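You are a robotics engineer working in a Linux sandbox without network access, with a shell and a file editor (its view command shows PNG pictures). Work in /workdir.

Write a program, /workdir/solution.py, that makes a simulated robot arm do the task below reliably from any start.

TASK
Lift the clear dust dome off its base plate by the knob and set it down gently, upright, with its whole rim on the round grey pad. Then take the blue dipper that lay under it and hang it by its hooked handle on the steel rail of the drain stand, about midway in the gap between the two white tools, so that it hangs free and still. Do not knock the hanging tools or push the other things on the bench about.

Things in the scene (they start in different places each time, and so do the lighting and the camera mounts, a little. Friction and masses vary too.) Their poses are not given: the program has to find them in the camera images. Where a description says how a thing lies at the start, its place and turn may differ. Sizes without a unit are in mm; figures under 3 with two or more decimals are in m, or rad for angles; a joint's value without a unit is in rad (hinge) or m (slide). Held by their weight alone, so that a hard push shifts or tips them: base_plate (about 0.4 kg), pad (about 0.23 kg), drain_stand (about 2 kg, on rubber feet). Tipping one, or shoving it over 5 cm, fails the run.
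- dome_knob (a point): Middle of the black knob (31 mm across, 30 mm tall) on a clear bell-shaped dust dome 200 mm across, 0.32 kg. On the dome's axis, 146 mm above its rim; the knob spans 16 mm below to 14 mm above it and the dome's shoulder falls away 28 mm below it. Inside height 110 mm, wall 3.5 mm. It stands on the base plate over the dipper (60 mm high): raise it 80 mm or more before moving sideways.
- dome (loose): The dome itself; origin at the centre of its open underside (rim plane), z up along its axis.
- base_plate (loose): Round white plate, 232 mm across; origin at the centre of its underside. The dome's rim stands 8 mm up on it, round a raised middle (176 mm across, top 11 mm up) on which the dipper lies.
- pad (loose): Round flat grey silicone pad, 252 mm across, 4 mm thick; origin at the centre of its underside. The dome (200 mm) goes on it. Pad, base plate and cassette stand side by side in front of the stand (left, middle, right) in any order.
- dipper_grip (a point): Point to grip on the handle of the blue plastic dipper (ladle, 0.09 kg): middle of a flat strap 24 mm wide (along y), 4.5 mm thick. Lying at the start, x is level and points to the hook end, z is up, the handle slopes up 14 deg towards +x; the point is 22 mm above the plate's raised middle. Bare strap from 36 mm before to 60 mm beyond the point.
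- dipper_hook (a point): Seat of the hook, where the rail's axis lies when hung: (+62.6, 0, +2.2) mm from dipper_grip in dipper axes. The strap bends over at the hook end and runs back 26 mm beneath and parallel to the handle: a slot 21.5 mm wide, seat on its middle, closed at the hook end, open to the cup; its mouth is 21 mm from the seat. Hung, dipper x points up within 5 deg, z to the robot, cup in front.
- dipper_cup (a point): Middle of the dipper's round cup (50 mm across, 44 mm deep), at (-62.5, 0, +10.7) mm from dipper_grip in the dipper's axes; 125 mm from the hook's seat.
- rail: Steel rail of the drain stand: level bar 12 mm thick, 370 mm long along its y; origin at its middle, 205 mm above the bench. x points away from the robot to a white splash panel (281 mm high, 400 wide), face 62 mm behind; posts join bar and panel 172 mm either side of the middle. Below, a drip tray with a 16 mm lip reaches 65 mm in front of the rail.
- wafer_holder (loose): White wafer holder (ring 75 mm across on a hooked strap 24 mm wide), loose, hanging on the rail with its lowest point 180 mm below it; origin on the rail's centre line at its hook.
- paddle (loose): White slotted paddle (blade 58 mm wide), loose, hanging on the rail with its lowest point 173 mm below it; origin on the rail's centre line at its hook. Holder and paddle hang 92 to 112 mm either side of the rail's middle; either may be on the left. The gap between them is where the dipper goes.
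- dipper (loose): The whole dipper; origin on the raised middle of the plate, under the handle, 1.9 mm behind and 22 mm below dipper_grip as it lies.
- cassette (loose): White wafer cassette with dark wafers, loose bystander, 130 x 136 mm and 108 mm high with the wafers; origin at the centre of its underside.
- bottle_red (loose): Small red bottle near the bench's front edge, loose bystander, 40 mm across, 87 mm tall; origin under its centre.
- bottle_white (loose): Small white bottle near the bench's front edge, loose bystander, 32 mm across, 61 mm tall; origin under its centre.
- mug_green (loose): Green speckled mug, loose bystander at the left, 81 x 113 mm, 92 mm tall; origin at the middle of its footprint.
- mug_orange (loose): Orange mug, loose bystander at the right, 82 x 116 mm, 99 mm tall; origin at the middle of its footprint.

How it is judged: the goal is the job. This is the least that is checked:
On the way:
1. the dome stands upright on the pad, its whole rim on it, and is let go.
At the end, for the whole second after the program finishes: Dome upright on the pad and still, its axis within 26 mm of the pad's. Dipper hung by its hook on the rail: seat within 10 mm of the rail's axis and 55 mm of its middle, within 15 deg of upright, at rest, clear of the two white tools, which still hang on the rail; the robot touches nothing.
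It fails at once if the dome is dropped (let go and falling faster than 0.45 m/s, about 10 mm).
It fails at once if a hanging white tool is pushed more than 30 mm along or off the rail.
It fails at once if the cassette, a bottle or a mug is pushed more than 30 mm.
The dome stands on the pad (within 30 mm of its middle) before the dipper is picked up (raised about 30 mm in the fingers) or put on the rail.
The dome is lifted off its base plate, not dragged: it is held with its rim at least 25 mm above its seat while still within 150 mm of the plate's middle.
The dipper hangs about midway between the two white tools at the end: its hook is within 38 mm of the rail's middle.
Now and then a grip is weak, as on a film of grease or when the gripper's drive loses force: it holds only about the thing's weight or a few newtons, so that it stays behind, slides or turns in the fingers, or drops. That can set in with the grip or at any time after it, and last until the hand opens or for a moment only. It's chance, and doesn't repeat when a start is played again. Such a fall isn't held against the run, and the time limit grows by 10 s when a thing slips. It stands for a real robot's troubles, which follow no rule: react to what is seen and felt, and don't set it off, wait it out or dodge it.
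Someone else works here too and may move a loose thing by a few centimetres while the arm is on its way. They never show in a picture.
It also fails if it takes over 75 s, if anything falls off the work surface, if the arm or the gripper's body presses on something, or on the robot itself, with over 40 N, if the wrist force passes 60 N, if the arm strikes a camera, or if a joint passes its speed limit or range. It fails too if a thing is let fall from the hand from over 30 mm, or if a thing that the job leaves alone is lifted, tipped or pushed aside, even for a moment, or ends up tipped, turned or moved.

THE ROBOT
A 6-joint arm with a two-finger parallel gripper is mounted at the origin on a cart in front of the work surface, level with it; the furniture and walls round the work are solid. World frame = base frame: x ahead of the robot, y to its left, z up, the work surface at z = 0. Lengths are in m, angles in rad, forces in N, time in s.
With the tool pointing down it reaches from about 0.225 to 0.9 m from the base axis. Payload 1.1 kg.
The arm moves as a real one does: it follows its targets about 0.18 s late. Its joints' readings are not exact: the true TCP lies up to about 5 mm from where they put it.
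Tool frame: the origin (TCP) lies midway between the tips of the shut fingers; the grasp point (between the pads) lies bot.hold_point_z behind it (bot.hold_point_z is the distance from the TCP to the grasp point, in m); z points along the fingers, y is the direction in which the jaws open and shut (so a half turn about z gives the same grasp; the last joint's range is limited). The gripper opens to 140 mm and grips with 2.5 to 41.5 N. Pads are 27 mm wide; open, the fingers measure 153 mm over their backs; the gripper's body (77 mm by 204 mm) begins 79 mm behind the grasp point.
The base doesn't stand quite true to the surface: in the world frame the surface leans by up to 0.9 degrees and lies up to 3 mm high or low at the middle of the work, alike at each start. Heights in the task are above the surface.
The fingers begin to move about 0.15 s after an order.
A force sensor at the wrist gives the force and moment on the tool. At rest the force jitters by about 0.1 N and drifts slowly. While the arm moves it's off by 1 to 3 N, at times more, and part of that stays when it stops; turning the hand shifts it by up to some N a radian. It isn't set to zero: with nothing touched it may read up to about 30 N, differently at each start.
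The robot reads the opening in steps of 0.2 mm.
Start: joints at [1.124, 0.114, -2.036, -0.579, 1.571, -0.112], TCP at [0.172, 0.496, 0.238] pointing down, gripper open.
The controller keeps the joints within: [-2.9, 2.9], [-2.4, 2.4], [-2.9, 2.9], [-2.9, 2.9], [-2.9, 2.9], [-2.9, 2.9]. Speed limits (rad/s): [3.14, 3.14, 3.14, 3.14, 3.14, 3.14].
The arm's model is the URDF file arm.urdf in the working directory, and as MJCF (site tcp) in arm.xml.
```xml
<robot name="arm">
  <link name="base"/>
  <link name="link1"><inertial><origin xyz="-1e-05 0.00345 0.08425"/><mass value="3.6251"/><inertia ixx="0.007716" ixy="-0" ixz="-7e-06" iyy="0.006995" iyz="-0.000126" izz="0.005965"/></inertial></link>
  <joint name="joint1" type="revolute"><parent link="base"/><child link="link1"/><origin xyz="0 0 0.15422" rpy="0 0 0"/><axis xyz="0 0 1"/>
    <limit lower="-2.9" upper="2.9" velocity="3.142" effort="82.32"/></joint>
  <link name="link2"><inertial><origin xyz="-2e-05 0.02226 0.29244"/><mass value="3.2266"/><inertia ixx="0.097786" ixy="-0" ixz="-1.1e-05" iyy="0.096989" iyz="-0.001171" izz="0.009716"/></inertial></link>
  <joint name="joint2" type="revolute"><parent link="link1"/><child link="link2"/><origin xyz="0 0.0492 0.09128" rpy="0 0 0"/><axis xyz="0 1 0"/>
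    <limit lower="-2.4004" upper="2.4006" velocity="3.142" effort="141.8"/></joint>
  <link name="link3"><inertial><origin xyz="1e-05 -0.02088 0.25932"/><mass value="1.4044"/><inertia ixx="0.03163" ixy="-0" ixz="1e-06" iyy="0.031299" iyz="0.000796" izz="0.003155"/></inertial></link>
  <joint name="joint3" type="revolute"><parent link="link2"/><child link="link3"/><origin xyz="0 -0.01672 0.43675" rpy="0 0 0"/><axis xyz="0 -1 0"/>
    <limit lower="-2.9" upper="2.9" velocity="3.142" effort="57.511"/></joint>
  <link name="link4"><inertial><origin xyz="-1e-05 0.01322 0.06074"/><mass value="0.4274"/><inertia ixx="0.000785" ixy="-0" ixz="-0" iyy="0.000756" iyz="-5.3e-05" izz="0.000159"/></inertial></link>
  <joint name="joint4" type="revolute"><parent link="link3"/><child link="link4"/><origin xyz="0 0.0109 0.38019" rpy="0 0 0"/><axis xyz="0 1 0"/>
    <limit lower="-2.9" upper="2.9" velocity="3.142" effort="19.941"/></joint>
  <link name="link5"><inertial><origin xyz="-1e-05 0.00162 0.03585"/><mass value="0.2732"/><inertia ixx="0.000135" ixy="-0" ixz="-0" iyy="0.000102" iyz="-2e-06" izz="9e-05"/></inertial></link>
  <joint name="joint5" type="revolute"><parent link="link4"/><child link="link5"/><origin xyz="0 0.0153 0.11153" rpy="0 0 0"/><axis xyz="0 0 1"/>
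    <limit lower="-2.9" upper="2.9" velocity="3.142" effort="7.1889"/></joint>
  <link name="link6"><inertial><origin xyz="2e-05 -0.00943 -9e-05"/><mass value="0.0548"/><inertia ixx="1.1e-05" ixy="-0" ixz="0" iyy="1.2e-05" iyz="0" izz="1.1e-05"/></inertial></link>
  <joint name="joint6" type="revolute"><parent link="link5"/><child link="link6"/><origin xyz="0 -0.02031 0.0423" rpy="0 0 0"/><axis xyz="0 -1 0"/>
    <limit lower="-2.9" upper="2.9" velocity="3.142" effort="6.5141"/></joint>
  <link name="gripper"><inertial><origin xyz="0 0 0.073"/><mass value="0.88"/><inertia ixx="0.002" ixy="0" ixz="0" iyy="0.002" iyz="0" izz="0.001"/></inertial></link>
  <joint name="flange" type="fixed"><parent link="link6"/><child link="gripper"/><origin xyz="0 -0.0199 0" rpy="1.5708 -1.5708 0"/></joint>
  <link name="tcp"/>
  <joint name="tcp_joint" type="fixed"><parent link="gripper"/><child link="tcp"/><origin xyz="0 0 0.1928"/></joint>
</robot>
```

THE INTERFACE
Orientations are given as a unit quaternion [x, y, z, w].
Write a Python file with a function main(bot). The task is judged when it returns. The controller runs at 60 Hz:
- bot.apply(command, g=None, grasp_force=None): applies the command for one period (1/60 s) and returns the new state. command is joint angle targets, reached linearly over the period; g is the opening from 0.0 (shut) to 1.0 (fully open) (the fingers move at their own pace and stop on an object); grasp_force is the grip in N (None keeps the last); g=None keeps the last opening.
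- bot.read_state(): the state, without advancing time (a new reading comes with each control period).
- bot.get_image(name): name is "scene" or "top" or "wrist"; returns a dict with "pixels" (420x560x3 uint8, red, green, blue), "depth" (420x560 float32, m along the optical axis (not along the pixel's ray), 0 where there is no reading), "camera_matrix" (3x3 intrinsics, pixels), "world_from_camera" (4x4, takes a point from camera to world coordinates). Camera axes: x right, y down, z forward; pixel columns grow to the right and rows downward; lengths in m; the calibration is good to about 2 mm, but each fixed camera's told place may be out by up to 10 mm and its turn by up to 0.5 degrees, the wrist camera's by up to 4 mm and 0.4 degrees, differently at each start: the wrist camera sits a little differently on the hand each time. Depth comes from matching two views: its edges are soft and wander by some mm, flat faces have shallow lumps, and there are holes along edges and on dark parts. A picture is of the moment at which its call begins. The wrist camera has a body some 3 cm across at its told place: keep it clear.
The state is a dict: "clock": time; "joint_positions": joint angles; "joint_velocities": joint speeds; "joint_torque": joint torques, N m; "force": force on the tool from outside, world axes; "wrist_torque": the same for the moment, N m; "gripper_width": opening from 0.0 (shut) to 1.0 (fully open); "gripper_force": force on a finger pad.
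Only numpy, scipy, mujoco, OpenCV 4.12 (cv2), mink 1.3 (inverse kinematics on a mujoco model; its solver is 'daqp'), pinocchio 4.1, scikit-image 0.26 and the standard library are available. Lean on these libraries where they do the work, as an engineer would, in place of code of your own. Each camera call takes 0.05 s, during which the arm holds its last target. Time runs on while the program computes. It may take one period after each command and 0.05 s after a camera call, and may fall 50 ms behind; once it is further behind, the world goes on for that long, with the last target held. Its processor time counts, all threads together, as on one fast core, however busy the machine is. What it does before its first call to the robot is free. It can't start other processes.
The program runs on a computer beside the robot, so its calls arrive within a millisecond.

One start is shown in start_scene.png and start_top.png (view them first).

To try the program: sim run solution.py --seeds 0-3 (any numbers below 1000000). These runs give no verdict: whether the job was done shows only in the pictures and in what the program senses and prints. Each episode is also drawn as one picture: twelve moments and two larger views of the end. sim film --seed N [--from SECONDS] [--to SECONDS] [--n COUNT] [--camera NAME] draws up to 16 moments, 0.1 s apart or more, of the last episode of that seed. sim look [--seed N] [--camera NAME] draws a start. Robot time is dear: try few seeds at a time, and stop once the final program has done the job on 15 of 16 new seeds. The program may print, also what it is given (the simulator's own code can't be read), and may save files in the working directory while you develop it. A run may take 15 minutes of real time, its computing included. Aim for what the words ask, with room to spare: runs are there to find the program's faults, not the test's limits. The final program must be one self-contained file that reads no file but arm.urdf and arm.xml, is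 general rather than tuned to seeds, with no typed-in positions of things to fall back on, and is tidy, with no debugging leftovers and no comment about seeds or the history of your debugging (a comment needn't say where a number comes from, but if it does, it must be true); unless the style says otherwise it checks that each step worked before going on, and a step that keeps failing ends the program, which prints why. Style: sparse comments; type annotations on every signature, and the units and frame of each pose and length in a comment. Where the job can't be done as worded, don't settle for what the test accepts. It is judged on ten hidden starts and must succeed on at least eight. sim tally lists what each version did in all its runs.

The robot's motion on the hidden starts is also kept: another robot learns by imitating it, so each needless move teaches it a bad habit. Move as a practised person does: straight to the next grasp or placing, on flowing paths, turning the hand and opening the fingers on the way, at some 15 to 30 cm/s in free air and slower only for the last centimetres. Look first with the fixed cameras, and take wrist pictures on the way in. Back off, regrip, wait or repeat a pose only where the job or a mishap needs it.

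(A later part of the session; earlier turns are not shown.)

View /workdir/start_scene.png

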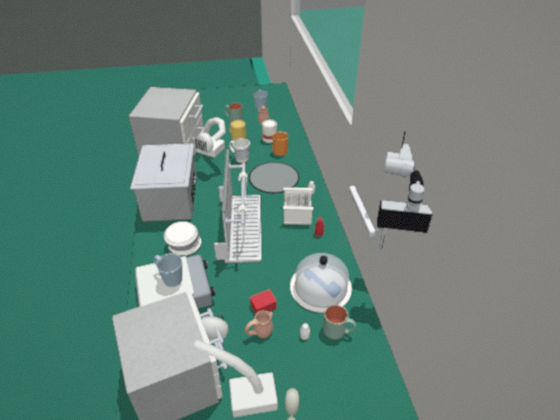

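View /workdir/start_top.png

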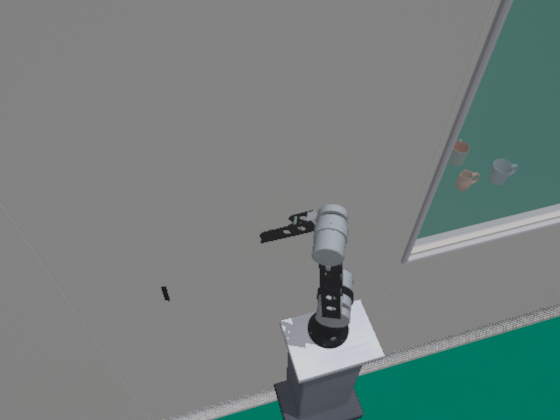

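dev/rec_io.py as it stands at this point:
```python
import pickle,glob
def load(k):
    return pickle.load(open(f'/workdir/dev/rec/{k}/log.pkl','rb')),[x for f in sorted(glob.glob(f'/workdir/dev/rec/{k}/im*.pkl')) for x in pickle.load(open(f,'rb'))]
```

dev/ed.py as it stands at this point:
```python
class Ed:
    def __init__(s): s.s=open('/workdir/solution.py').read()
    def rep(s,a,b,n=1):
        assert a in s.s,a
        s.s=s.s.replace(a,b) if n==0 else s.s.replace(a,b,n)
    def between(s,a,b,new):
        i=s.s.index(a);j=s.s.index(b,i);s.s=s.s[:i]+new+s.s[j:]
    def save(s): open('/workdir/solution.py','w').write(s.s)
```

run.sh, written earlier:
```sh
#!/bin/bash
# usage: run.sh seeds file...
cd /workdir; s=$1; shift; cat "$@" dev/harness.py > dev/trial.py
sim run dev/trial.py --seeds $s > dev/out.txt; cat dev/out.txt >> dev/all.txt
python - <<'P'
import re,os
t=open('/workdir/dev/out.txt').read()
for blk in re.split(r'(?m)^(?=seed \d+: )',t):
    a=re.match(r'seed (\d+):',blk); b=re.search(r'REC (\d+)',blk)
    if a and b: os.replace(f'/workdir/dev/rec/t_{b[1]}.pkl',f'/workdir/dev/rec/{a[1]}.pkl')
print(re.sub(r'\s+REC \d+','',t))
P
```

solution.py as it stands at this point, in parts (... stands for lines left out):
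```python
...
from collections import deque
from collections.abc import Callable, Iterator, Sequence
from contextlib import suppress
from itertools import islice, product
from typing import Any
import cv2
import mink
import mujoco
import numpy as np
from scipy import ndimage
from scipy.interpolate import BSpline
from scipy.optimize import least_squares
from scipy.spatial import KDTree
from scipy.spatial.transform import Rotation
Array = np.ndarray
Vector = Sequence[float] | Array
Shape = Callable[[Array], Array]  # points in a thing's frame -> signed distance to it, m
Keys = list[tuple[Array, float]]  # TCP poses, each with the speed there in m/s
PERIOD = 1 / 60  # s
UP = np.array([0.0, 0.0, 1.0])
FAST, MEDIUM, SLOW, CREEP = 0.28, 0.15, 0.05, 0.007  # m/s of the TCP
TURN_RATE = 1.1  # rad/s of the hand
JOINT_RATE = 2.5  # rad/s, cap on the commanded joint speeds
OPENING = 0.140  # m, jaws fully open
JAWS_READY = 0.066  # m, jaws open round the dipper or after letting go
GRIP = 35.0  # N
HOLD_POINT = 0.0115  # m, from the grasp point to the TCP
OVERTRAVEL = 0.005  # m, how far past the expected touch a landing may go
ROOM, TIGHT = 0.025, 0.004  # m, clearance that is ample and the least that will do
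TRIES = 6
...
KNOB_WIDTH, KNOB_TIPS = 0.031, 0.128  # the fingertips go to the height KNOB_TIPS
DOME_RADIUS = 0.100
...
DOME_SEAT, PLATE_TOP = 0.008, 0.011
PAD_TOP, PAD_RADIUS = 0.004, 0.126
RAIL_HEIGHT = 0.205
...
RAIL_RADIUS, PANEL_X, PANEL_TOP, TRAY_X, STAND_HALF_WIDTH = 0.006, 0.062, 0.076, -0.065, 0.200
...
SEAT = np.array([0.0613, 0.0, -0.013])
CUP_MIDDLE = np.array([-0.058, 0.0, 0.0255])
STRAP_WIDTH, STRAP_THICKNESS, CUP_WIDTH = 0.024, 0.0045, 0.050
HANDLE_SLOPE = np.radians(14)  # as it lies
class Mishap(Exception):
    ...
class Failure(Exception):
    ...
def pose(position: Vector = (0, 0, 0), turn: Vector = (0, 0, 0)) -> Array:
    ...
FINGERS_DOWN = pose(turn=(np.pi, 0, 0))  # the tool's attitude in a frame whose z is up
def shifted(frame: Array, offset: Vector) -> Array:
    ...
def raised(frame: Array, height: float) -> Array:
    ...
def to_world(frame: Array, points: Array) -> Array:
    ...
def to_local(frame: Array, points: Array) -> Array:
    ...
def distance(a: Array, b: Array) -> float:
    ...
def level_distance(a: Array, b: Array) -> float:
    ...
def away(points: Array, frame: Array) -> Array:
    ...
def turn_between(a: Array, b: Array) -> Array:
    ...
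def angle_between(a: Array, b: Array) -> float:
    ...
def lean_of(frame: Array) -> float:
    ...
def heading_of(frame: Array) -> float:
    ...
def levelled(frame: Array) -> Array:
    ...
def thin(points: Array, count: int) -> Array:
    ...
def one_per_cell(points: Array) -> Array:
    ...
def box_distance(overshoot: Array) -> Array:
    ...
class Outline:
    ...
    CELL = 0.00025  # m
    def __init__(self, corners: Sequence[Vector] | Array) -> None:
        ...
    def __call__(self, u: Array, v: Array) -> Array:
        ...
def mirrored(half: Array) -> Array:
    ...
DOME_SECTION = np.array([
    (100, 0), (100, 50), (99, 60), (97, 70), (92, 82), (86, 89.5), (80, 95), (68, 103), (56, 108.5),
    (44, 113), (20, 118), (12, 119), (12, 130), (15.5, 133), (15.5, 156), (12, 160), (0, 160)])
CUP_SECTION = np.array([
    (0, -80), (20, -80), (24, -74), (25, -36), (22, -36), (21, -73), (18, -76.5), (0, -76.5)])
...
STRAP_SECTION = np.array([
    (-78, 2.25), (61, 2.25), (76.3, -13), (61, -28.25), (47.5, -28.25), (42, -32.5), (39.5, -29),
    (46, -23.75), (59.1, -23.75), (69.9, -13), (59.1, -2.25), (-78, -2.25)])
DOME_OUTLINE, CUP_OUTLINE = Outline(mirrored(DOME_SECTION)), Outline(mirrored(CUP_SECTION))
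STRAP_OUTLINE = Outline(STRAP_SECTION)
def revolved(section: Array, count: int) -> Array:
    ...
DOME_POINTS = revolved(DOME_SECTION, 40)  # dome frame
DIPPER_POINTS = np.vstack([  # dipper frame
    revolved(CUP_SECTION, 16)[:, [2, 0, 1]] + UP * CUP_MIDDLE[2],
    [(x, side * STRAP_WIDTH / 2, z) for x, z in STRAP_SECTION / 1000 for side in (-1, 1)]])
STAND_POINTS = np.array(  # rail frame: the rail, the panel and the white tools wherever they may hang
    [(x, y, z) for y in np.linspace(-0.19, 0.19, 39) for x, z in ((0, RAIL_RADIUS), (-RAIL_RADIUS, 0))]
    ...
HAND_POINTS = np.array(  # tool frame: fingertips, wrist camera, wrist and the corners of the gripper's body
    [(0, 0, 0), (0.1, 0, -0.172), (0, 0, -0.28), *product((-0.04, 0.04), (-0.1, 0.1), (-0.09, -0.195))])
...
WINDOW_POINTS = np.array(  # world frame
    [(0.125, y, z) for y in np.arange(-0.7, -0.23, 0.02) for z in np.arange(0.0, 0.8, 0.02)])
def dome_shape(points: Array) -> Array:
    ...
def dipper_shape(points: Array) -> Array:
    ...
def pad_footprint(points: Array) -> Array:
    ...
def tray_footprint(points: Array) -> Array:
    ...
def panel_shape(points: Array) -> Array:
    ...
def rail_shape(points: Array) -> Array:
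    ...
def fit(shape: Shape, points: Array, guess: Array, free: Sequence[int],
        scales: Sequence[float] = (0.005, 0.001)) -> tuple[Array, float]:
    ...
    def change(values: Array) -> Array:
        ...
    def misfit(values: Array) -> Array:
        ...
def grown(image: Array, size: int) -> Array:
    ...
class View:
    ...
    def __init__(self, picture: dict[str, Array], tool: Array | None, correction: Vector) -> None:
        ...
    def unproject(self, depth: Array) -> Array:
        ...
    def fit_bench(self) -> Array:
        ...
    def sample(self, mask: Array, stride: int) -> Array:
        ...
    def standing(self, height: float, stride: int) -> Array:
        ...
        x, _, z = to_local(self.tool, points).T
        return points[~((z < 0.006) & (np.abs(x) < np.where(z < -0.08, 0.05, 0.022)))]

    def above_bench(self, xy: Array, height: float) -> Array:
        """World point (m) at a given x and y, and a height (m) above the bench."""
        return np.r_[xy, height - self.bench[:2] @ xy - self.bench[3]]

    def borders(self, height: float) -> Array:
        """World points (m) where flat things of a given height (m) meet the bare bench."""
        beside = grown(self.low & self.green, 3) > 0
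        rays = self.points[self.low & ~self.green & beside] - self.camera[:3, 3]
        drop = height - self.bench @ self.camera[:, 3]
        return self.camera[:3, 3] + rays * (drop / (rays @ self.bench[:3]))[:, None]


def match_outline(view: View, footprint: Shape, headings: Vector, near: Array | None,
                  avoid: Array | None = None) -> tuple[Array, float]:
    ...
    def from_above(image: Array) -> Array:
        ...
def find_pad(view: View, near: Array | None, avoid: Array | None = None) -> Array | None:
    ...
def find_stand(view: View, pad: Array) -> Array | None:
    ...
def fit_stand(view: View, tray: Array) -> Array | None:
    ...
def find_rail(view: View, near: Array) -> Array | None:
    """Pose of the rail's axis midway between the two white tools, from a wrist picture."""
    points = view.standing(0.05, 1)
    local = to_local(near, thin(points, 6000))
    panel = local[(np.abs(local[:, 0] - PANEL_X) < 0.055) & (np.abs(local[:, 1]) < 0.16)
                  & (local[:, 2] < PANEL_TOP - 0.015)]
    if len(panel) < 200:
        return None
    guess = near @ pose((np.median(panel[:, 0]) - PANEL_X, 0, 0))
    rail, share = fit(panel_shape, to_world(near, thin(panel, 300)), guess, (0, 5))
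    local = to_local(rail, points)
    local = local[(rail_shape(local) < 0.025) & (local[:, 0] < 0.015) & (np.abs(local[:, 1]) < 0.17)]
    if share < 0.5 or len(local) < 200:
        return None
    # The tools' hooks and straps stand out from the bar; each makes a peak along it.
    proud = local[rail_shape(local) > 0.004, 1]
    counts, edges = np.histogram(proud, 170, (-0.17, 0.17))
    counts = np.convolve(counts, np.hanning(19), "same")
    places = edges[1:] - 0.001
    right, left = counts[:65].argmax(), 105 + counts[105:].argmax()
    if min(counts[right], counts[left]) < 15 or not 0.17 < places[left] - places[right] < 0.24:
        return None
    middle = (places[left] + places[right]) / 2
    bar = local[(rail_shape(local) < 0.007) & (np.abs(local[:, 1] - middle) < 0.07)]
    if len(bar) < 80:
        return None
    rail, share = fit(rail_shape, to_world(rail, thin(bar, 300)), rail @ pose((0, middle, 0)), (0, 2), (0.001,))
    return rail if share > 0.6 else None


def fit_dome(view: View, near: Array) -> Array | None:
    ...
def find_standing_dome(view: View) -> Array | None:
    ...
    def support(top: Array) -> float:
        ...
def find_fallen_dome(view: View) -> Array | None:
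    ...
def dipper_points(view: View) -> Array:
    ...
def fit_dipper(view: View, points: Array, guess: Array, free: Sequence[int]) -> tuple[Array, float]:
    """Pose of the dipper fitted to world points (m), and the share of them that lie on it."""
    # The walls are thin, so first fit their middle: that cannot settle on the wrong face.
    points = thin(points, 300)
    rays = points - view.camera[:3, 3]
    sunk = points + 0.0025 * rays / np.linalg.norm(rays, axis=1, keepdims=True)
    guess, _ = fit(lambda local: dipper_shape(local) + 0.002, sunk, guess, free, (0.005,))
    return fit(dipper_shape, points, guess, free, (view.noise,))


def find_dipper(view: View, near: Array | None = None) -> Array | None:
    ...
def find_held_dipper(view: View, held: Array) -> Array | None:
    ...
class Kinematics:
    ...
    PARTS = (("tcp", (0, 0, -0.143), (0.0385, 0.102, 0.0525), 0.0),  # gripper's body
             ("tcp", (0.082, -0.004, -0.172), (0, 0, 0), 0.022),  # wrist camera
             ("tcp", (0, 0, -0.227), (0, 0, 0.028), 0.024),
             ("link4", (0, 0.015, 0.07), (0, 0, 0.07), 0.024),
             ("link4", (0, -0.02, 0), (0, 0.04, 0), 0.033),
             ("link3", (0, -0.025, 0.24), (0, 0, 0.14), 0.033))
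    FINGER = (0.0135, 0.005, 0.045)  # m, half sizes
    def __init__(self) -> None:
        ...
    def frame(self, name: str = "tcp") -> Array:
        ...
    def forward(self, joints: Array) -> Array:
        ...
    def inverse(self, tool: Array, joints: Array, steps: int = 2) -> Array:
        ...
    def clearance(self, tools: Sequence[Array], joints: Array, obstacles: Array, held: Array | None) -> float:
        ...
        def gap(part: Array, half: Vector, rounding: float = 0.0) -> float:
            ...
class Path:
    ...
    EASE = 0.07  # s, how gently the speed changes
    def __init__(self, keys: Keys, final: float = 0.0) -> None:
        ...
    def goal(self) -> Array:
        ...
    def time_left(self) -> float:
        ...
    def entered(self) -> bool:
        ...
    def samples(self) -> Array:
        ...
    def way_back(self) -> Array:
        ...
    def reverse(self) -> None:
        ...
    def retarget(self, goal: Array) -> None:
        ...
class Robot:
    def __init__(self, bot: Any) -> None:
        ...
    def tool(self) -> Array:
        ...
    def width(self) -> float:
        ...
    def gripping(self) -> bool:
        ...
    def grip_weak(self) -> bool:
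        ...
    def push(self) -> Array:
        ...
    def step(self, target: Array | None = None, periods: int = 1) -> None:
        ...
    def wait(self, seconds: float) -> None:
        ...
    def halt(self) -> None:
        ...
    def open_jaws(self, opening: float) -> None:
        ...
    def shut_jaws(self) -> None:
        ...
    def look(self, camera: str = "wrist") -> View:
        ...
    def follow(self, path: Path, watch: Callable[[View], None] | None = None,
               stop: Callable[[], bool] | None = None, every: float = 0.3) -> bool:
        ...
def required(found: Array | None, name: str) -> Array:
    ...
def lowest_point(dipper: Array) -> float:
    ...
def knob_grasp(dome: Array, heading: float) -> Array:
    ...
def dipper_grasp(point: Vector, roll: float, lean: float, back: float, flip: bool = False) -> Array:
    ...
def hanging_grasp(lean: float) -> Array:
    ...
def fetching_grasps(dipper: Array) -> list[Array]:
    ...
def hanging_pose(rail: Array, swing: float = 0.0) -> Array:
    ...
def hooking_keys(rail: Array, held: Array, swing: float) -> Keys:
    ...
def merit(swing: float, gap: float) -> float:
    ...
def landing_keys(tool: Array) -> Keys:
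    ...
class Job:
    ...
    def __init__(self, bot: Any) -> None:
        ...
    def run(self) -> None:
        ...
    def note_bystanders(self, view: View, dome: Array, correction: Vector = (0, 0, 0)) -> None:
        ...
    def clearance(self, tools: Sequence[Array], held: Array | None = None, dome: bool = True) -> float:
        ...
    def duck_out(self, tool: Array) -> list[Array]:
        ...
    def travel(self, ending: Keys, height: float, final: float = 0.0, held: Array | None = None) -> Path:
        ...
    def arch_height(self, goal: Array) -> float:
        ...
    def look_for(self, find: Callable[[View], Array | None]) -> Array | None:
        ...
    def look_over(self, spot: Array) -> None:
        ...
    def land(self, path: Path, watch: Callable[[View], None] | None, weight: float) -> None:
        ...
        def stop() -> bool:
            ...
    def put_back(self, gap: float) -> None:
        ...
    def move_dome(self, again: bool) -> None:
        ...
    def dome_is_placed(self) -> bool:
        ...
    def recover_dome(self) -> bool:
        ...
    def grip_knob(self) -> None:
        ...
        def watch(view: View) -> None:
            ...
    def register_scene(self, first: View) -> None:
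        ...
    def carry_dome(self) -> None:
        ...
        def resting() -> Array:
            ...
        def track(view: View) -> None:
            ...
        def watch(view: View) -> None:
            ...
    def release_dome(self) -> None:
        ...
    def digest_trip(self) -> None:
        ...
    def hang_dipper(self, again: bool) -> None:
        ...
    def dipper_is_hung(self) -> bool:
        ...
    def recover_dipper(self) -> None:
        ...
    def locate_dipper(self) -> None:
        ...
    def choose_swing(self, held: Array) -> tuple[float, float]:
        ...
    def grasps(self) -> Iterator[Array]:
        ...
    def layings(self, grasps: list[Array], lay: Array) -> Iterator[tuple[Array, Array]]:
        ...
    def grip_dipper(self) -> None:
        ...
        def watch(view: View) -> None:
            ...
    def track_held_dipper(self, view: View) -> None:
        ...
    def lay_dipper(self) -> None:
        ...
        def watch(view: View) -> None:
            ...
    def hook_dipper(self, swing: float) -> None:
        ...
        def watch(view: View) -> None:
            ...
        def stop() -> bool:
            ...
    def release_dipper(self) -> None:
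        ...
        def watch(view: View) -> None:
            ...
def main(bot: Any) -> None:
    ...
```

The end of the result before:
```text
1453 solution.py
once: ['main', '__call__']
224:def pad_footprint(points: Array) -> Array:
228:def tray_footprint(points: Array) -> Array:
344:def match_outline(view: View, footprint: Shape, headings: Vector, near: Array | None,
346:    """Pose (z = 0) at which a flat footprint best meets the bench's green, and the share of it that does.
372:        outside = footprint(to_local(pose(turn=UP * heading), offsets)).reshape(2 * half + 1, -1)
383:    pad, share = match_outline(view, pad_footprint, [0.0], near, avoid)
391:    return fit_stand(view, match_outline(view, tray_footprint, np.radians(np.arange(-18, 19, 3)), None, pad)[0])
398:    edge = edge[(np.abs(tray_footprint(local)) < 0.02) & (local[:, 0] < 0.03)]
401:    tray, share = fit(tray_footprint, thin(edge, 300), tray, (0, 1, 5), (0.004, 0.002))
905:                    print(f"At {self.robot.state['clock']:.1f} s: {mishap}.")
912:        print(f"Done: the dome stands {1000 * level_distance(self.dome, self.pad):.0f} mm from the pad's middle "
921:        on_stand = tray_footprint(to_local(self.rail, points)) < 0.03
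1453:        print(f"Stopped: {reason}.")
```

```bash
cd /workdir && md5sum solution.py && sim run solution.py --seeds 100-103 | tee -a dev/final.txt
```

```text
309c3a0bc2c0e730f1dcaa54394c1a9e  solution.py
seed 100: ran (23.11 s, 0.07 s of it while the program computed)
  peaks (forces smoothed over 0.04 s; joint_speed as a share of its limit): {'wrist_N': 4.1, 'joint_speed': 0.54}
  printed:
    Done: the dome stands 0 mm from the pad's middle and the dipper hangs 2 mm from the middle of the gap.
seed 101: ran (21.52 s, 0.08 s of it while the program computed)
  peaks (forces smoothed over 0.04 s; joint_speed as a share of its limit): {'wrist_N': 4.11, 'joint_speed': 0.61}
  printed:
    Done: the dome stands 0 mm from the pad's middle and the dipper hangs 2 mm from the middle of the gap.
seed 102: ran (56.23 s, 0.07 s of it while the program computed)
  peaks (forces smoothed over 0.04 s; joint_speed as a share of its limit): {'wrist_N': 4.13, 'joint_speed': 0.65}; upsets: ['pad was moved 26 mm at 6.5 s']
  printed:
    At 18.9 s: the dipper does not hang on the rail.
    At 26.0 s: the dipper does not hang on the rail.
    At 33.2 s: the dipper does not hang on the rail.
    At 40.5 s: the dipper does not hang on the rail.
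    At 47.7 s: the dipper does not hang on the rail.
    At 54.9 s: the dipper does not hang on the rail.
    Stopped: could not hang the dipper in 6 tries.
seed 103: ran (19.79 s, 0.16 s of it while the program computed)
  peaks (forces smoothed over 0.04 s; joint_speed as a share of its limit): {'wrist_N': 4.69, 'joint_speed': 0.41}; upsets: ['pad was moved 18 mm at 4.9 s']
  printed:
    Done: the dome stands 1 mm from the pad's middle and the dipper hangs 1 mm from the middle of the gap.
seed 100 drawn, picture: /workdir/pics/film_67_100.png
seed 101 drawn, picture: /workdir/pics/film_67_101.png
seed 102 drawn, picture: /workdir/pics/film_67_102.png
seed 103 drawn, picture: /workdir/pics/film_67_103.png
4 run
```

View /workdir/pics/film_67_102.png

```bash
cd /workdir && sim film --seed 102 --from 14 --to 21 --n 16 --camera wrist
```

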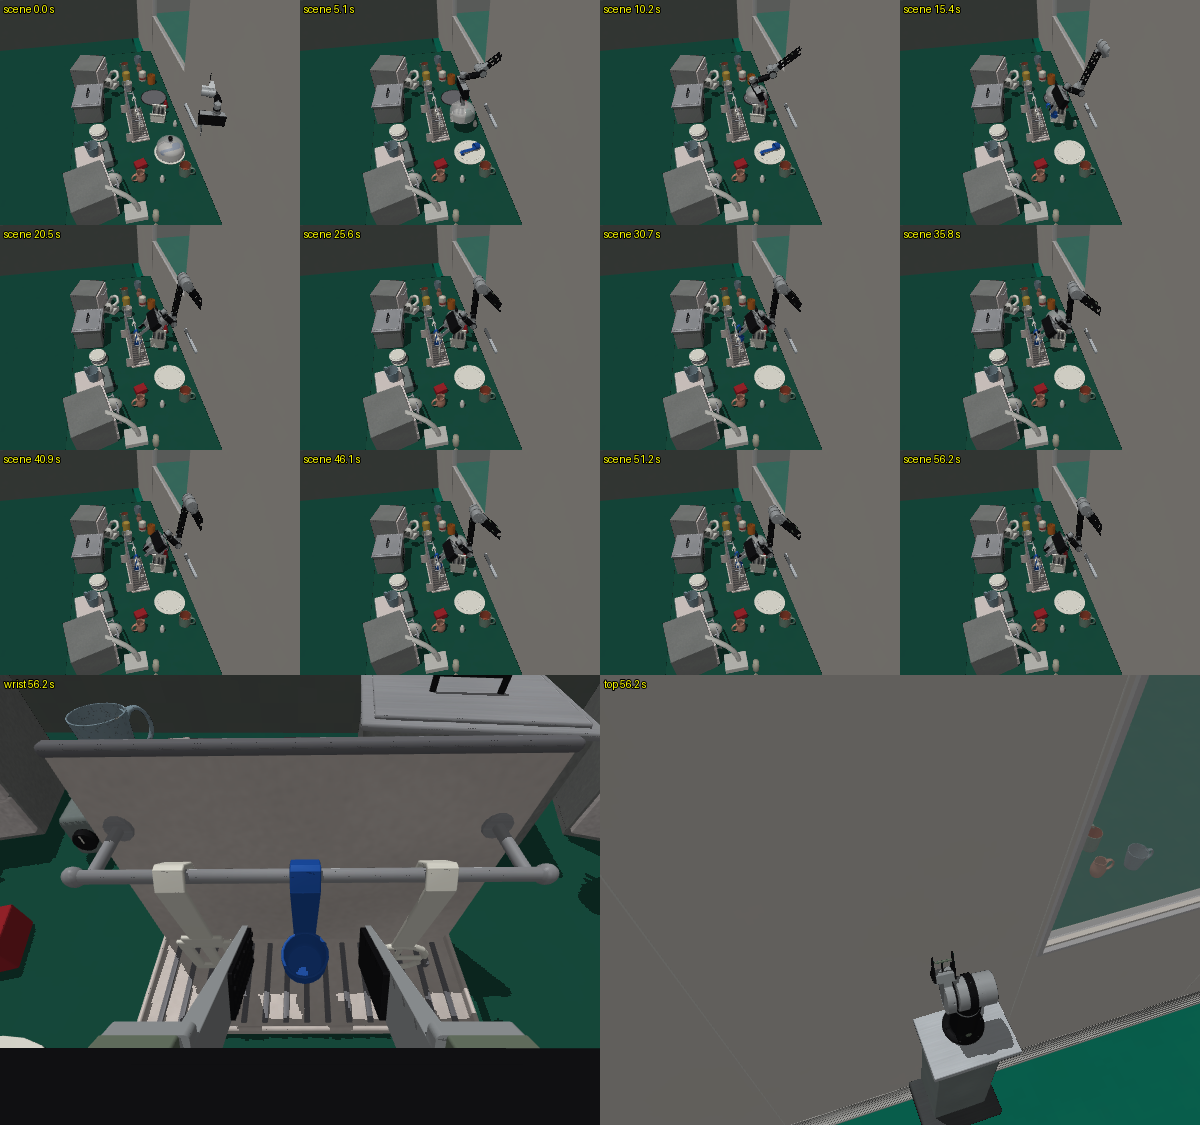

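```text
picture: /workdir/pics/part_6_102.png
```

```bash
cd /workdir && sed 's/^TRIES = 6/TRIES = 2/' dev/solution_dbg.py > dev/s2.py && V=1 dev/run.sh 102 dev/s2.py | grep -v carry | cut -c1-200
```

```text
seed 102: ran (20.27 s, 0.09 s of it while the program computed)
  peaks (forces smoothed over 0.04 s; joint_speed as a share of its limit): {'wrist_N': 4.13, 'joint_speed': 0.65}; upsets: ['pad was moved 26 mm at 6.5 s']
  printed:
      landed 7.91 [ 0.0005 -0.0003  0.0016]
      released 8.28 [ 0.0005 -0.0004  0.0011] 0.007
      option 49 0 0.0405 0.0186
      option 54 0 0.0392 0.0269
      path 0.0 False 0.05 0.025
      grasp 8.28 [-0.81 -0.   -0.59] 18 [0.428 0.391 0.024] [0.615 0.05  0.198]
      dipper 8.64 None
      dipper 9.01 None
      dipper 9.38 None
      dipper 9.74 None
      dipper 10.11 None
      dipper 10.47 None
      dipper 10.84 (([0.4242, 0.3913, 0.0246]), ([ 0.244, -0.013,  0.97 ]), 0.346)
      dipper 11.21 (([0.4256, 0.3903, 0.0253]), ([ 0.251, -0.002,  0.968]), 0.324)
      dipper 11.57 (([0.426 , 0.3895, 0.0256]), ([ 0.249, -0.014,  0.968]), 0.323)
      dipper 11.94 (([0.4263, 0.3895, 0.0259]), ([0.251, 0.007, 0.968]), 0.318)
      dipper 12.31 (([0.4258, 0.3909, 0.026 ]), ([0.25 , 0.006, 0.968]), 0.335)
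      path 0.0 False 0.0297 0.0229
      hook 13.31 4.0 35.0 [-0.     -0.0013  0.    ] 0.0 None
      hook 13.68 3.6 35.0 [-0.0001 -0.0012  0.0001] -0.001 None
      hook 14.04 3.2 35.0 [-0.     -0.0017 -0.    ] 0.001 None
      hook 14.41 2.9 35.0 [-0.0002 -0.0013 -0.0002] 0.005 None
      hook 14.78 2.5 35.0 [-0.0001 -0.0003 -0.    ] -0.0 None
      hook 15.14 2.1 35.0 [-0.     -0.0012  0.    ] -0.0 None
      hook 15.51 1.8 35.0 [-0.0001 -0.     -0.    ] -0.0 (([0.6193, 0.0454, 0.2009]), 0.035)
      hook 15.88 1.4 35.0 [-0.0001 -0.0016  0.    ] -0.001 (([0.6201, 0.0445, 0.2018]), 0.035)
      hook 16.24 1.1 35.0 [ 0.     -0.0011 -0.    ] -0.001 (([0.6202, 0.0435, 0.2021]), 0.035)
      hook 16.61 0.7 35.0 [-0.0002 -0.0007  0.0001] 0.0 (([0.6201, 0.0445, 0.2021]), 0.034)
      hook 16.98 0.3 35.0 [-0.0002 -0.0007  0.    ] -0.001 (([0.6202, 0.0445, 0.2021]), 0.034)
      hung 17.94 True [-0.0002 -0.0019 -0.0005] -1.4
      hung 18.16 True [-0.0003  0.0005 -0.0005] -1.5
      hung 18.38 True [-0.0001  0.0003 -0.0004] -1.4
      hung 18.59 True [-0.0002 -0.0014 -0.0004] -1.3
      hung 18.88 True [-0.0001  0.0005 -0.0002] -1.3
      final None
    Done: the dome stands on the pad and the dipper hangs on the rail.
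seed 102 drawn, picture: /workdir/pics/film_68_102.png
1 run
```

View /workdir/pics/part_6_102.png

```bash
cd /workdir && export OMP_NUM_THREADS=1 OPENBLAS_NUM_THREADS=1; cat > dev/railchk.py <<'P'
import sys; sys.path.insert(0,'dev'); sys.path.insert(0,'.')
from rec_io import load; import numpy as np, solution as S, cv2
import pickle
K=S.Kinematics()
log,ims=load('102')
rail=S.pose((0.6202,0.0445,0.2021),(0,0,.034))
rng=np.random.default_rng(0)
for k,(n,s,im) in enumerate(ims):
    if n!='wrist' or s['clock']<17.5: continue
    v=S.View(im,K.forward(s['joint_positions']),np.zeros(3))
    out=[]
    for i in range(8):
        r=S.find_rail(v,rail@S.pose(rng.normal(0,.002,3)))
        out.append(None if r is None else tuple((S.to_local(rail,r[:3,3])*1000).round(0)))
    print(k,round(s['clock'],2),[None if o is None else [int(x) for x in o] for o in out])
    p=S.dipper_points(v); d,sh=S.fit_dipper(v,p,S.hanging_pose(rail),range(6)); print('   dipper share',sh,S.to_local(rail,S.to_world(d,S.SEAT)).round(4))
    pts=v.standing(.05,1); local=S.to_local(rail,pts)
    local = local[(S.rail_shape(local) < 0.025) & (local[:, 0] < 0.015) & (np.abs(local[:, 1]) < 0.17)]
    proud = local[S.rail_shape(local) > 0.004, 1]
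    c,e=np.histogram(proud,34,(-.17,.17)); print('   ',c)
P
python dev/railchk.py
```

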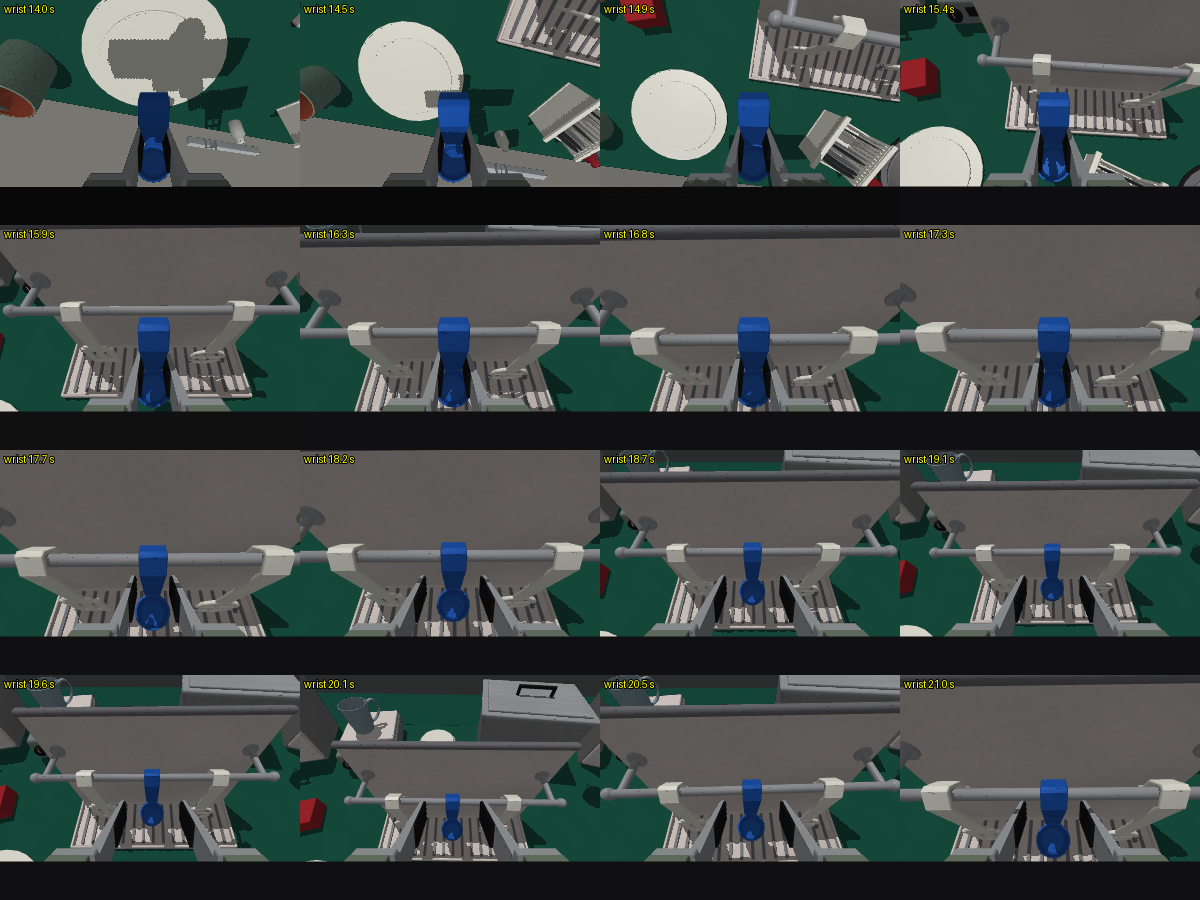

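```text
45 17.94 [[0, 1, 0], [0, 0, 0], [0, 1, 0], [0, 2, 0], [0, 1, 0], [0, 2, 0], [0, 1, 0], [0, 2, 0]]
   dipper share 1.0 [ 0.     -0.0009 -0.0004]
    [   0    0    0    0    0   73 1522 1980    0    0    0    0    0    0
    0    0    0    0    0    0    0    0    0    0    0    0 1639 1517
  461    0    0    0    0    0]
46 18.16 [[0, 0, 0], [0, 0, 0], [0, 0, 0], [0, 0, 0], [0, 0, 0], [0, -1, 0], [0, 0, 0], [0, -1, 0]]
   dipper share 1.0 [-0.0001  0.0004 -0.0004]
    [   0    0    0    0    0  512 1625 1680    0    0    0    0    0    0
    0    0    0    0    0    0    0    0    0    0    0    0 1434 1380
  443    0    0    0    0    0]
47 18.38 [[0, 0, 0], [0, -1, 0], [0, 0, 0], [0, 1, 0], [0, 0, 0], [0, 0, 0], [0, 0, 0], [0, -1, 0]]
   dipper share 0.9936507936507937 [-0.0001 -0.0007 -0.0004]
    [   0    0    0    0    0  477 1121 1097    0    0    0    0    0    0
    0    0    0    0    0    0    0    0    0    0    0    0  936  966
  318    0    0    0    0    0]
48 18.59 [[0, 0, 0], [0, 0, 0], [0, -1, 0], [0, 0, 0], [0, 0, 0], [0, -1, 0], [0, 0, 0], [0, -1, 0]]
   dipper share 0.9968944099378882 [-0.0001 -0.0014 -0.0006]
    [  9   0   0   0   0 339 876 771   0   0   0   0   0   0   0   0   0   0
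   0   0   0   0   0   0   0   0 718 745 237   0   0   0   0  87]
49 18.88 [[0, 0, 0], [0, -1, 0], [0, 0, 0], [0, 0, 0], [0, 0, 0], [0, 0, 0], [0, -1, 0], [0, 0, 0]]
   dipper share 0.9789156626506024 [-0.0001  0.0008 -0.0005]
    [  0   0   0   0   0 254 620 480   0   0   0   0   0   0   0   0   0   0
   0   0   0   0   0   0   0   0 413 516 137   0   0   0   0  57]
```

```bash
cd /workdir && diff <(sed '/# DBG$/d' dev/solution_dbg.py) solution.py | grep -v '"""' | head -150; export OMP_NUM_THREADS=1 OPENBLAS_NUM_THREADS=1; python - <<'P'
import sys; sys.path.insert(0,'dev'); sys.path.insert(0,'.')
from rec_io import load; import numpy as np, solution as S
K=S.Kinematics()
log,ims=load('102')
rail=S.pose((0.6202,0.0445,0.2021),(0,0,.034))
for k in (47,48,49):
    n,s,im=ims[k]
    v=S.View(im,K.forward(s['joint_positions']),np.zeros(3))
    d=S.find_dipper(v); print(k,S.to_local(rail,S.to_world(d,S.SEAT)).round(4),S.angle_between(d,S.hanging_pose(rail)), S.turn_between(d,S.hanging_pose(rail)))
P
```

```text
74c74
< FINGERS_DOWN = pose(turn=(np.pi, 0, 0))
---
> FINGERS_DOWN = pose(turn=(np.pi, 0, 0))  # the tool's attitude in a frame whose z is up
82a83
86a88
90a93
94a98
98a103
121a127
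188a195
> # Points on things, m.
201c208,209
< WINDOW_POINTS = np.array([(0.125, y, z) for y in np.arange(-0.7, -0.23, 0.02) for z in np.arange(0.0, 0.8, 0.02)])
---
> WINDOW_POINTS = np.array(  # world frame
>     [(0.125, y, z) for y in np.arange(-0.7, -0.23, 0.02) for z in np.arange(0.0, 0.8, 0.02)])
203a212,213
> # Shapes take points (m) in the dome's, dipper's, pad's or rail's frame.
> 
290a301
321a333
490a503
564a578
571a586
585,586c600,601
<         held is the pose of the dipper in the tool frame, if it is carried. It and the
<         fingers have to work close to things, so their gaps count manifold.
---
>         held is the pose of the dipper in the tool frame, if it is carried. The dipper and
>         the fingers have to work close to things, so their gaps are scaled up.
654c669,670
<         travel = np.linalg.norm(np.diff(poses[:, :3] @ ((0, 0), (0, 0), (0, -0.2), (1, 1)), axis=0), axis=1).max(axis=1)
---
>         tips_and_wrist = poses[:, :3] @ np.transpose([(0, 0, 0, 1), (0, 0, -0.2, 1)])
>         travel = np.linalg.norm(np.diff(tips_and_wrist, axis=0), axis=1).max(axis=1)
699a716
703a721
720a739
792a812,816
> def lowest_point(dipper: Array) -> float:
>     return float(to_world(dipper, DIPPER_POINTS)[:, 2].min())
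> 
> 
854a879,880
> 
861,863c887,889
<         self.pad = required(find_pad(scene, None, self.plate), "pad")
<         self.rail = required(find_stand(scene, self.pad), "drain stand")
<         self.dipper = self.plate  # as last seen
---
>         self.pad = required(find_pad(scene, None, self.plate), "pad")  # middle of its top
>         self.rail = required(find_stand(scene, self.pad), "drain stand")  # where the dipper is to hang
>         self.dipper = self.plate
884a911,913
>         along = to_local(self.rail, to_world(self.dipper, SEAT))[1]
>         print(f"Done: the dome stands {1000 * level_distance(self.dome, self.pad):.0f} mm from the pad's middle "
>               f"and the dipper hangs {1000 * abs(along):.0f} mm from the middle of the gap.")
899a929
904,905c934,935
<     def standoff(self, tool: Array) -> Array:
---
>     def duck_out(self, tool: Array) -> list[Array]:
908c938,939
<         return -self.rail[:3, 0] * max(0.0, x[under].max(initial=-1) + 0.04)
---
>         back = x[under].max(initial=-1) + 0.04  # m
>         return [shifted(tool, UP * 0.02 - self.rail[:3, 0] * back)] if back > 0 else []
919,920c950
<             first, last = ([shifted(tool, self.standoff(tool) + UP * 0.02)] if duck and self.standoff(tool).any() else []
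<                            for tool in (raised(start, 0.035), ending[0][0]))
---
>             first, last = (self.duck_out(tool) if duck else [] for tool in (raised(start, 0.035), ending[0][0]))
1198d1227
<             gap = (to_world(self.dipper, DIPPER_POINTS) - to_world(self.lifted_from, DIPPER_POINTS).min(axis=0))[:, 2].min()
1200c1229
<                 self.put_back(gap)
---
>                 self.put_back(lowest_point(self.dipper) - lowest_point(self.lifted_from))
1344,1345c1373
<             dipper = path.goal @ self.held
<             path.retarget(raised(path.goal, self.plate[2, 3] - OVERTRAVEL - to_world(dipper, DIPPER_POINTS)[:, 2].min()))
---
>             path.retarget(raised(path.goal, self.plate[2, 3] - OVERTRAVEL - lowest_point(path.goal @ self.held)))
1352a1381
1398c1427
<         swings = deque(maxlen=4)  # rad, about the rail
---
>         swings: deque[float] = deque(maxlen=4)  # rad, about the rail
1423d1451
<         print("Done: the dome stands on the pad and the dipper hangs on the rail.")
47 [-0.0001 -0.0007 -0.0004] 0.026455909988672952 [-0.00475266  0.02426785 -0.00940207]
48 [-0.0001 -0.0014 -0.0006] 0.024373790603630433 [-0.00327595  0.02289713  0.00768577]
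49 [-0.0001  0.0005 -0.0005] 0.0352935632289081 [ 0.00772945  0.02328795 -0.02536853]
```

```bash
cd /workdir && cp -r dev/rec/102 dev/rec/102a && sed 's/^TRIES = 6/TRIES = 2/' solution.py > dev/s2.py && V=1 dev/run.sh 102 dev/s2.py | cut -c1-200; export OMP_NUM_THREADS=1; python - <<'P'
import sys; sys.path.insert(0,'dev'); sys.path.insert(0,'.')
from rec_io import load; import numpy as np
la,ia=load('102a'); lb,ib=load('102')
for k in (0,1,5,20,40,49): print(k,ia[k][1]['clock'],ib[k][1]['clock'],np.abs(ia[k][2]['depth']-ib[k][2]['depth']).mean(),np.abs(ia[k][2]['pixels'].astype(int)-ib[k][2]['pixels']).mean())
P
```

```text
seed 102: ran (20.26 s, 0.07 s of it while the program computed)
  peaks (forces smoothed over 0.04 s; joint_speed as a share of its limit): {'wrist_N': 6.32, 'joint_speed': 0.66}; upsets: ['pad was moved 26 mm at 6.5 s']
  printed:
    Done: the dome stands 1 mm from the pad's middle and the dipper hangs 1 mm from the middle of the gap.
seed 102 drawn, picture: /workdir/pics/film_69_102.png
1 run

0 0.0 0.0 0.0 0.0
1 0.4583 0.4417 0.010512276 2.0265717120181406
5 1.925 1.9083 0.008626411 3.9912514172335603
20 7.725 7.7083 0.009530108 3.9563534580498865
40 15.5083 15.4917 0.007843571 3.2494302721088437
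49 18.875 18.8583 0.012907923 2.889268707482993
```

```bash
cd /workdir && python - <<'P'
import cv2,numpy as np
a=[cv2.imread(f'pics/film_{k}_102.png')[675:,:600] for k in (67,68,69)]
cv2.imwrite('dev/v.png',np.hstack(a))
P
export OMP_NUM_THREADS=1 OPENBLAS_NUM_THREADS=1; python - <<'P'
import sys; sys.path.insert(0,'dev'); sys.path.insert(0,'.')
from rec_io import load; import numpy as np, solution as S
K=S.Kinematics()
rng=np.random.default_rng(0)
rail=S.pose((0.6202,0.0445,0.2021),(0,0,.034))
for sd in ('102','102a'):
  log,ims=load(sd)
  for k in (48,49):
    n,s,im=ims[k]
    v=S.View(im,K.forward(s['joint_positions']),np.zeros(3))
    res=[];rr=[]
    for i in range(40):
        r=S.find_rail(v,rail@S.pose(rng.normal(0,.004,3),(0,0,rng.normal(0,.01))))
        rr.append([9,9,9,9] if r is None else np.r_[S.to_local(rail,r[:3,3]),S.angle_between(r,rail)])
        d=S.find_dipper(v,S.hanging_pose(rail)@S.pose(rng.normal(0,.003,3),rng.normal(0,.05,3)))
        res.append(np.r_[S.to_local(rail,S.to_world(d,S.SEAT)),S.angle_between(d,S.hanging_pose(rail))])
    print(sd,k,np.abs(rr).max(0).round(4),np.abs(res).max(0).round(4))
P
```

View /workdir/dev/v.png

```text
102 48 [0.0091 0.0015 0.0086 0.0022] [0.0001 0.0019 0.0006 0.0305]
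102 49 [0.0115 0.0013 0.0087 0.001 ] [0.0002 0.0011 0.0008 0.0224]
102a 48 [0.0077 0.0014 0.009  0.0009] [0.0001 0.0014 0.0006 0.0248]
102a 49 [0.0074 0.0011 0.0089 0.0012] [0.0001 0.0009 0.0005 0.036 ]
```

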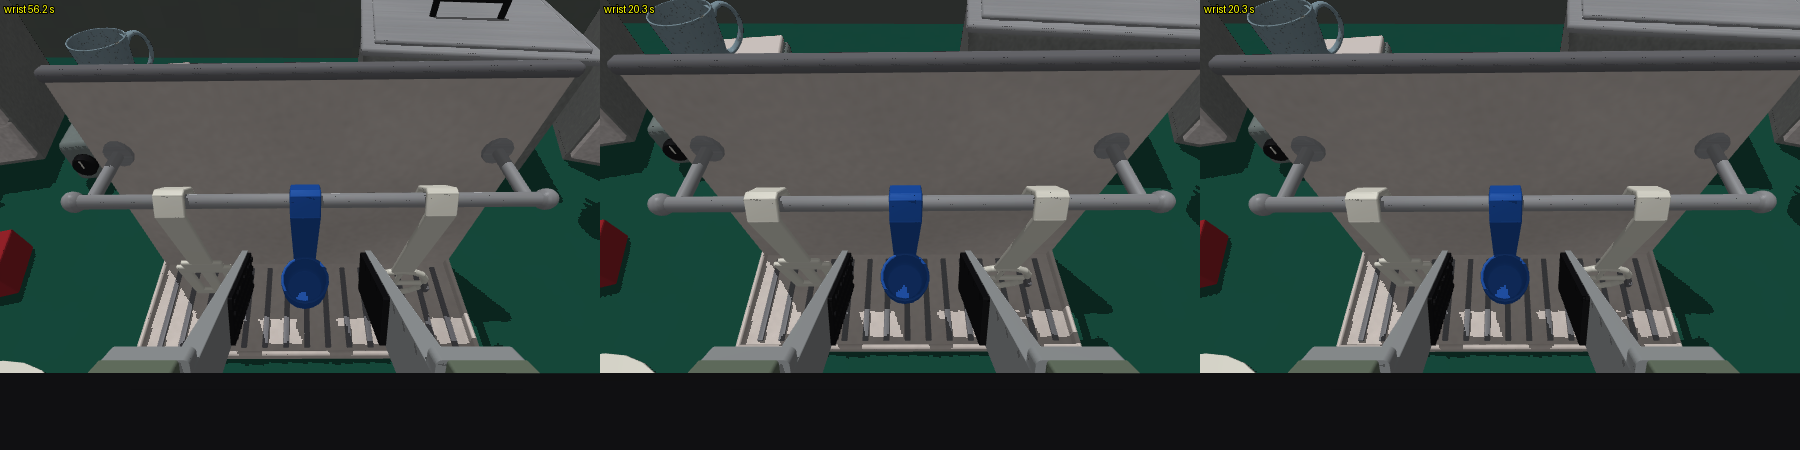

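```bash
cd /workdir && cp solution.py dev/sol_before.py && cat > dev/e12.py <<'P'
import sys; sys.path.insert(0,'dev')
from ed import Ed
e=Ed()
e.rep('''    def borders(self''','''    def sunk(self, points: Array, depth: float) -> Array:
        """World points (m) moved on along their lines of sight by a depth (m)."""
        rays = points - self.camera[:3, 3]
        return points + depth * rays / np.linalg.norm(rays, axis=1, keepdims=True)

    def borders(self''')
e.rep('''    rays = points - view.camera[:3, 3]
    sunk = points + 0.0025 * rays / np.linalg.norm(rays, axis=1, keepdims=True)
    guess, _ = fit(lambda local: dipper_shape(local) + 0.002, sunk, guess, free, (0.005,))
''','''    guess, _ = fit(lambda local: dipper_shape(local) + 0.002, view.sunk(points, 0.0025), guess, free, (0.005,))
''')
e.rep('''    local = local[(rail_shape(local) < 0.025) & (local[:, 0] < 0.015) & (np.abs(local[:, 1]) < 0.17)]
    if share < 0.5 or len(local) < 200:
        return None
''','''    near_bar = (rail_shape(local) < 0.025) & (local[:, 0] < 0.015) & (np.abs(local[:, 1]) < 0.17)
    in_gap = near_bar & (np.abs(local[:, 1]) < 0.07)
    if share < 0.5 or in_gap.sum() < 80:
        return None
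    # Start from an axis behind the surface seen, or the bar's fit may settle in front of it.
    axis = np.median(to_local(rail, view.sunk(points[in_gap], 0.85 * RAIL_RADIUS)), axis=0)
    rail = rail @ pose(axis * (1, 0, 1))
    local = to_local(rail, points[near_bar])
''')
e.save()
P
python dev/e12.py; export OMP_NUM_THREADS=1 OPENBLAS_NUM_THREADS=1; cat > dev/railchk.py <<'P'
import sys; sys.path.insert(0,'dev'); sys.path.insert(0,'.')
from rec_io import load; import numpy as np, solution as S, sol_before as B
K=S.Kinematics(); rng=np.random.default_rng(0)
for sd in '102 102a 1 4 7 9 10 13 14 15 16 17'.split():
    log,ims=load(sd); W=[(s,im) for n,s,im in ims if n=='wrist']
    V=[S.View(im,K.forward(s['joint_positions']),np.zeros(3)) for s,im in W[-16:]]
    d=S.find_dipper(V[-1]); 
    rail=S.pose(S.to_world(d,S.SEAT),S.UP*np.arctan2(-d[0,1]*np.sign(d[1,1]),abs(d[1,1])))
    rail=S.find_rail(V[-4],rail)
    if rail is None: print(sd,'none'); continue
    for M in (B,S):
        E=[];none=0; rng=np.random.default_rng(0)
        for v in V:
            for i in range(10):
                r=M.find_rail(v,rail@S.pose(rng.normal(0,1,3)*(.012,.012,.005),(0,0,rng.normal(0,.02))))
                if r is None: none+=1
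                else: E.append(S.to_local(rail,r[:3,3]))
        E=np.array(E); print(sd,M.__name__,'none',none,'bad',(np.hypot(E[:,0],E[:,2])>.004).sum(),np.abs(E).max(0).round(4),np.median(E,0).round(4))
P
python dev/railchk.py
```

```text
102 sol_before none 62 bad 34 [0.0101 0.0029 0.0093] [-0.0002  0.0008 -0.0001]
102 solution none 60 bad 0 [0.001  0.0024 0.0012] [-0.      0.0006 -0.0002]
102a sol_before none 62 bad 37 [0.0102 0.0023 0.0094] [-0.0003 -0.0005  0.    ]
102a solution none 60 bad 0 [0.001  0.002  0.0012] [-0.0001 -0.0007 -0.    ]
1 sol_before none 53 bad 43 [0.0106 0.0054 0.0102] [-0.0003 -0.0005  0.    ]
1 solution none 50 bad 0 [0.0005 0.0043 0.0006] [-0.0001 -0.0005 -0.0001]
4 sol_before none 4 bad 65 [0.0098 0.0019 0.0107] [-0.0001 -0.0006  0.0004]
4 solution none 0 bad 0 [0.0005 0.002  0.0005] [ 0.     -0.0006  0.    ]
7 sol_before none 53 bad 37 [0.0107 0.0044 0.0089] [-0.0003  0.0011 -0.    ]
7 solution none 51 bad 0 [0.0017 0.0038 0.0011] [-0.0002  0.001  -0.0003]
9 sol_before none 42 bad 20 [0.0114 0.0018 0.0084] [-0.0001 -0.0008 -0.    ]
9 solution none 40 bad 0 [0.0018 0.0018 0.0007] [-0.0001 -0.0009 -0.    ]
10 sol_before none 4 bad 60 [0.0103 0.002  0.0097] [-0.0001 -0.0007  0.0001]
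10 solution none 0 bad 0 [0.0005 0.0018 0.0004] [ 0.     -0.0009  0.    ]
13 sol_before none 43 bad 39 [0.0103 0.0017 0.0096] [-0.0002  0.0002  0.    ]
13 solution none 40 bad 0 [0.0003 0.0015 0.0003] [-0.0001 -0.     -0.0001]
14 sol_before none 35 bad 47 [0.0109 0.0069 0.0102] [-0.0002  0.001   0.0001]
14 solution none 30 bad 0 [0.0003 0.0069 0.0004] [-0.0001  0.0008 -0.    ]
15 sol_before none 53 bad 32 [0.0106 0.0014 0.0091] [-0.0007  0.0004 -0.    ]
15 solution none 50 bad 0 [0.0013 0.0013 0.0006] [-0.0004  0.0005 -0.0001]
16 sol_before none 53 bad 46 [0.0088 0.0014 0.0107] [-0.0004 -0.      0.0002]
16 solution none 48 bad 0 [0.0006 0.0064 0.0013] [-0.     -0.      0.0001]
17 sol_before none 4 bad 58 [0.0095 0.0047 0.0101] [-0.0001 -0.0004 -0.0001]
17 solution none 0 bad 0 [0.0004 0.0047 0.0016] [-0.     -0.0005 -0.0003]
```

```bash
cd /workdir && export OMP_NUM_THREADS=1 OPENBLAS_NUM_THREADS=1; cat > dev/pert.py <<'P'
import sys; sys.path.insert(0,'dev'); sys.path.insert(0,'.')
from rec_io import load; import numpy as np, solution as S
K=S.Kinematics(); rng=np.random.default_rng(0)
for sd in '102 1 4 7 8 9 10 13 14 15 16 17'.split():
    log,ims=load(sd)
    t=np.array([x[3]['clock'] for x in log]); g=np.array([x[1] for x in log])
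    shut=t[1:][(g[1:]==0)&(g[:-1]!=0)]; opn=t[1:][(g[1:]!=0)&(g[:-1]==0)]
    def views(a,b): return [S.View(im,K.forward(s['joint_positions']),np.zeros(3)) for n,s,im in ims if n=='wrist' and a<s['clock']<b]
    d0=S.find_standing_dome(S.View(ims[0][2],None,np.zeros(3)))
    V=views(shut[0]-1.6,shut[0]); ref=S.fit_dome(V[-1],d0); E=[];none=0
    for v in V:
        for i in range(8):
            a=rng.uniform(0,7); r=S.fit_dome(v,S.shifted(d0,np.r_[np.cos(a),np.sin(a),0]*rng.uniform(.0,.045)))
            if r is None: none+=1
            else: E.append(S.to_world(r,S.UP*.14)-S.to_world(ref,S.UP*.14))
    out=f'{sd} dome none {none}/{len(V)*8} {np.abs(E).max(0).round(4)}'
    # dipper approach
    k=[i for i in range(len(shut)) if log[np.searchsorted(t,shut[i]+.45)][3]['gripper_width']*140<27][0]
    V=views(shut[k]-1.2,shut[k]); ref=S.find_dipper(V[-1]) 
    if ref is None: ref=S.find_dipper(V[-2])
    E=[];none=0
    for v in V:
        for i in range(8):
            a=rng.uniform(0,7); r=S.find_dipper(v,S.shifted(ref@S.pose(turn=rng.normal(0,.06,3)),np.r_[np.cos(a),np.sin(a),.2]*rng.uniform(.0,.035)))
            if r is None: none+=1
            else: E.append(np.r_[S.to_local(ref,r[:3,3]),S.angle_between(r,ref)])
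    out+=f' | dipper none {none}/{len(V)*8} {np.abs(E).max(0).round(4)}'
    V=views(shut[-1]+.5,opn[-1]); held=np.linalg.inv(S.hanging_grasp(.9)); 
    ref=None
    for l in (.9,.7,1.1,.55):
        ref=S.find_held_dipper(V[-1],np.linalg.inv(S.hanging_grasp(l)))
        if ref is not None: break
    if ref is not None:
      E=[];none=0
      for v in V[-4:]:
        for i in range(8):
            r=S.find_held_dipper(v,ref@S.pose(rng.normal(0,.005,3)*(1,.2,1),(0,rng.normal(0,.12),0)))
            if r is None: none+=1
            else: E.append(np.r_[S.to_local(ref,S.to_world(r,S.SEAT))-S.SEAT,S.angle_between(r,ref)])
      out+=f' | held none {none} {np.abs(E).max(0).round(4)}'
    print(out)
P
python dev/pert.py
```

```text
102 dome none 0/32 [0.0012 0.003  0.0003] | dipper none 0/24 [0.0006 0.001  0.0002 0.0167] | held none 0 [0.0002 0.0008 0.0002 0.0046]
1 dome none 0/32 [0.0022 0.0025 0.001 ] | dipper none 16/24 [0.0001 0.0015 0.     0.0287] | held none 0 [0.0001 0.0007 0.0001 0.0036]
4 dome none 0/32 [0.0014 0.0008 0.0009] | dipper none 0/24 [0.0004 0.001  0.0001 0.0251] | held none 0 [0.0001 0.001  0.     0.0016]
7 dome none 0/32 [0.0026 0.0024 0.0005] | dipper none 24/32 [0.0001 0.0001 0.0002 0.0336] | held none 0 [0.0001 0.0008 0.0001 0.0008]
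Traceback (most recent call last):
  File "/workdir/dev/pert.py", line 31, in <module>
    ref=S.find_held_dipper(V[-1],np.linalg.inv(S.hanging_grasp(l)))
                           ~^^^^
IndexError: list index out of range
```

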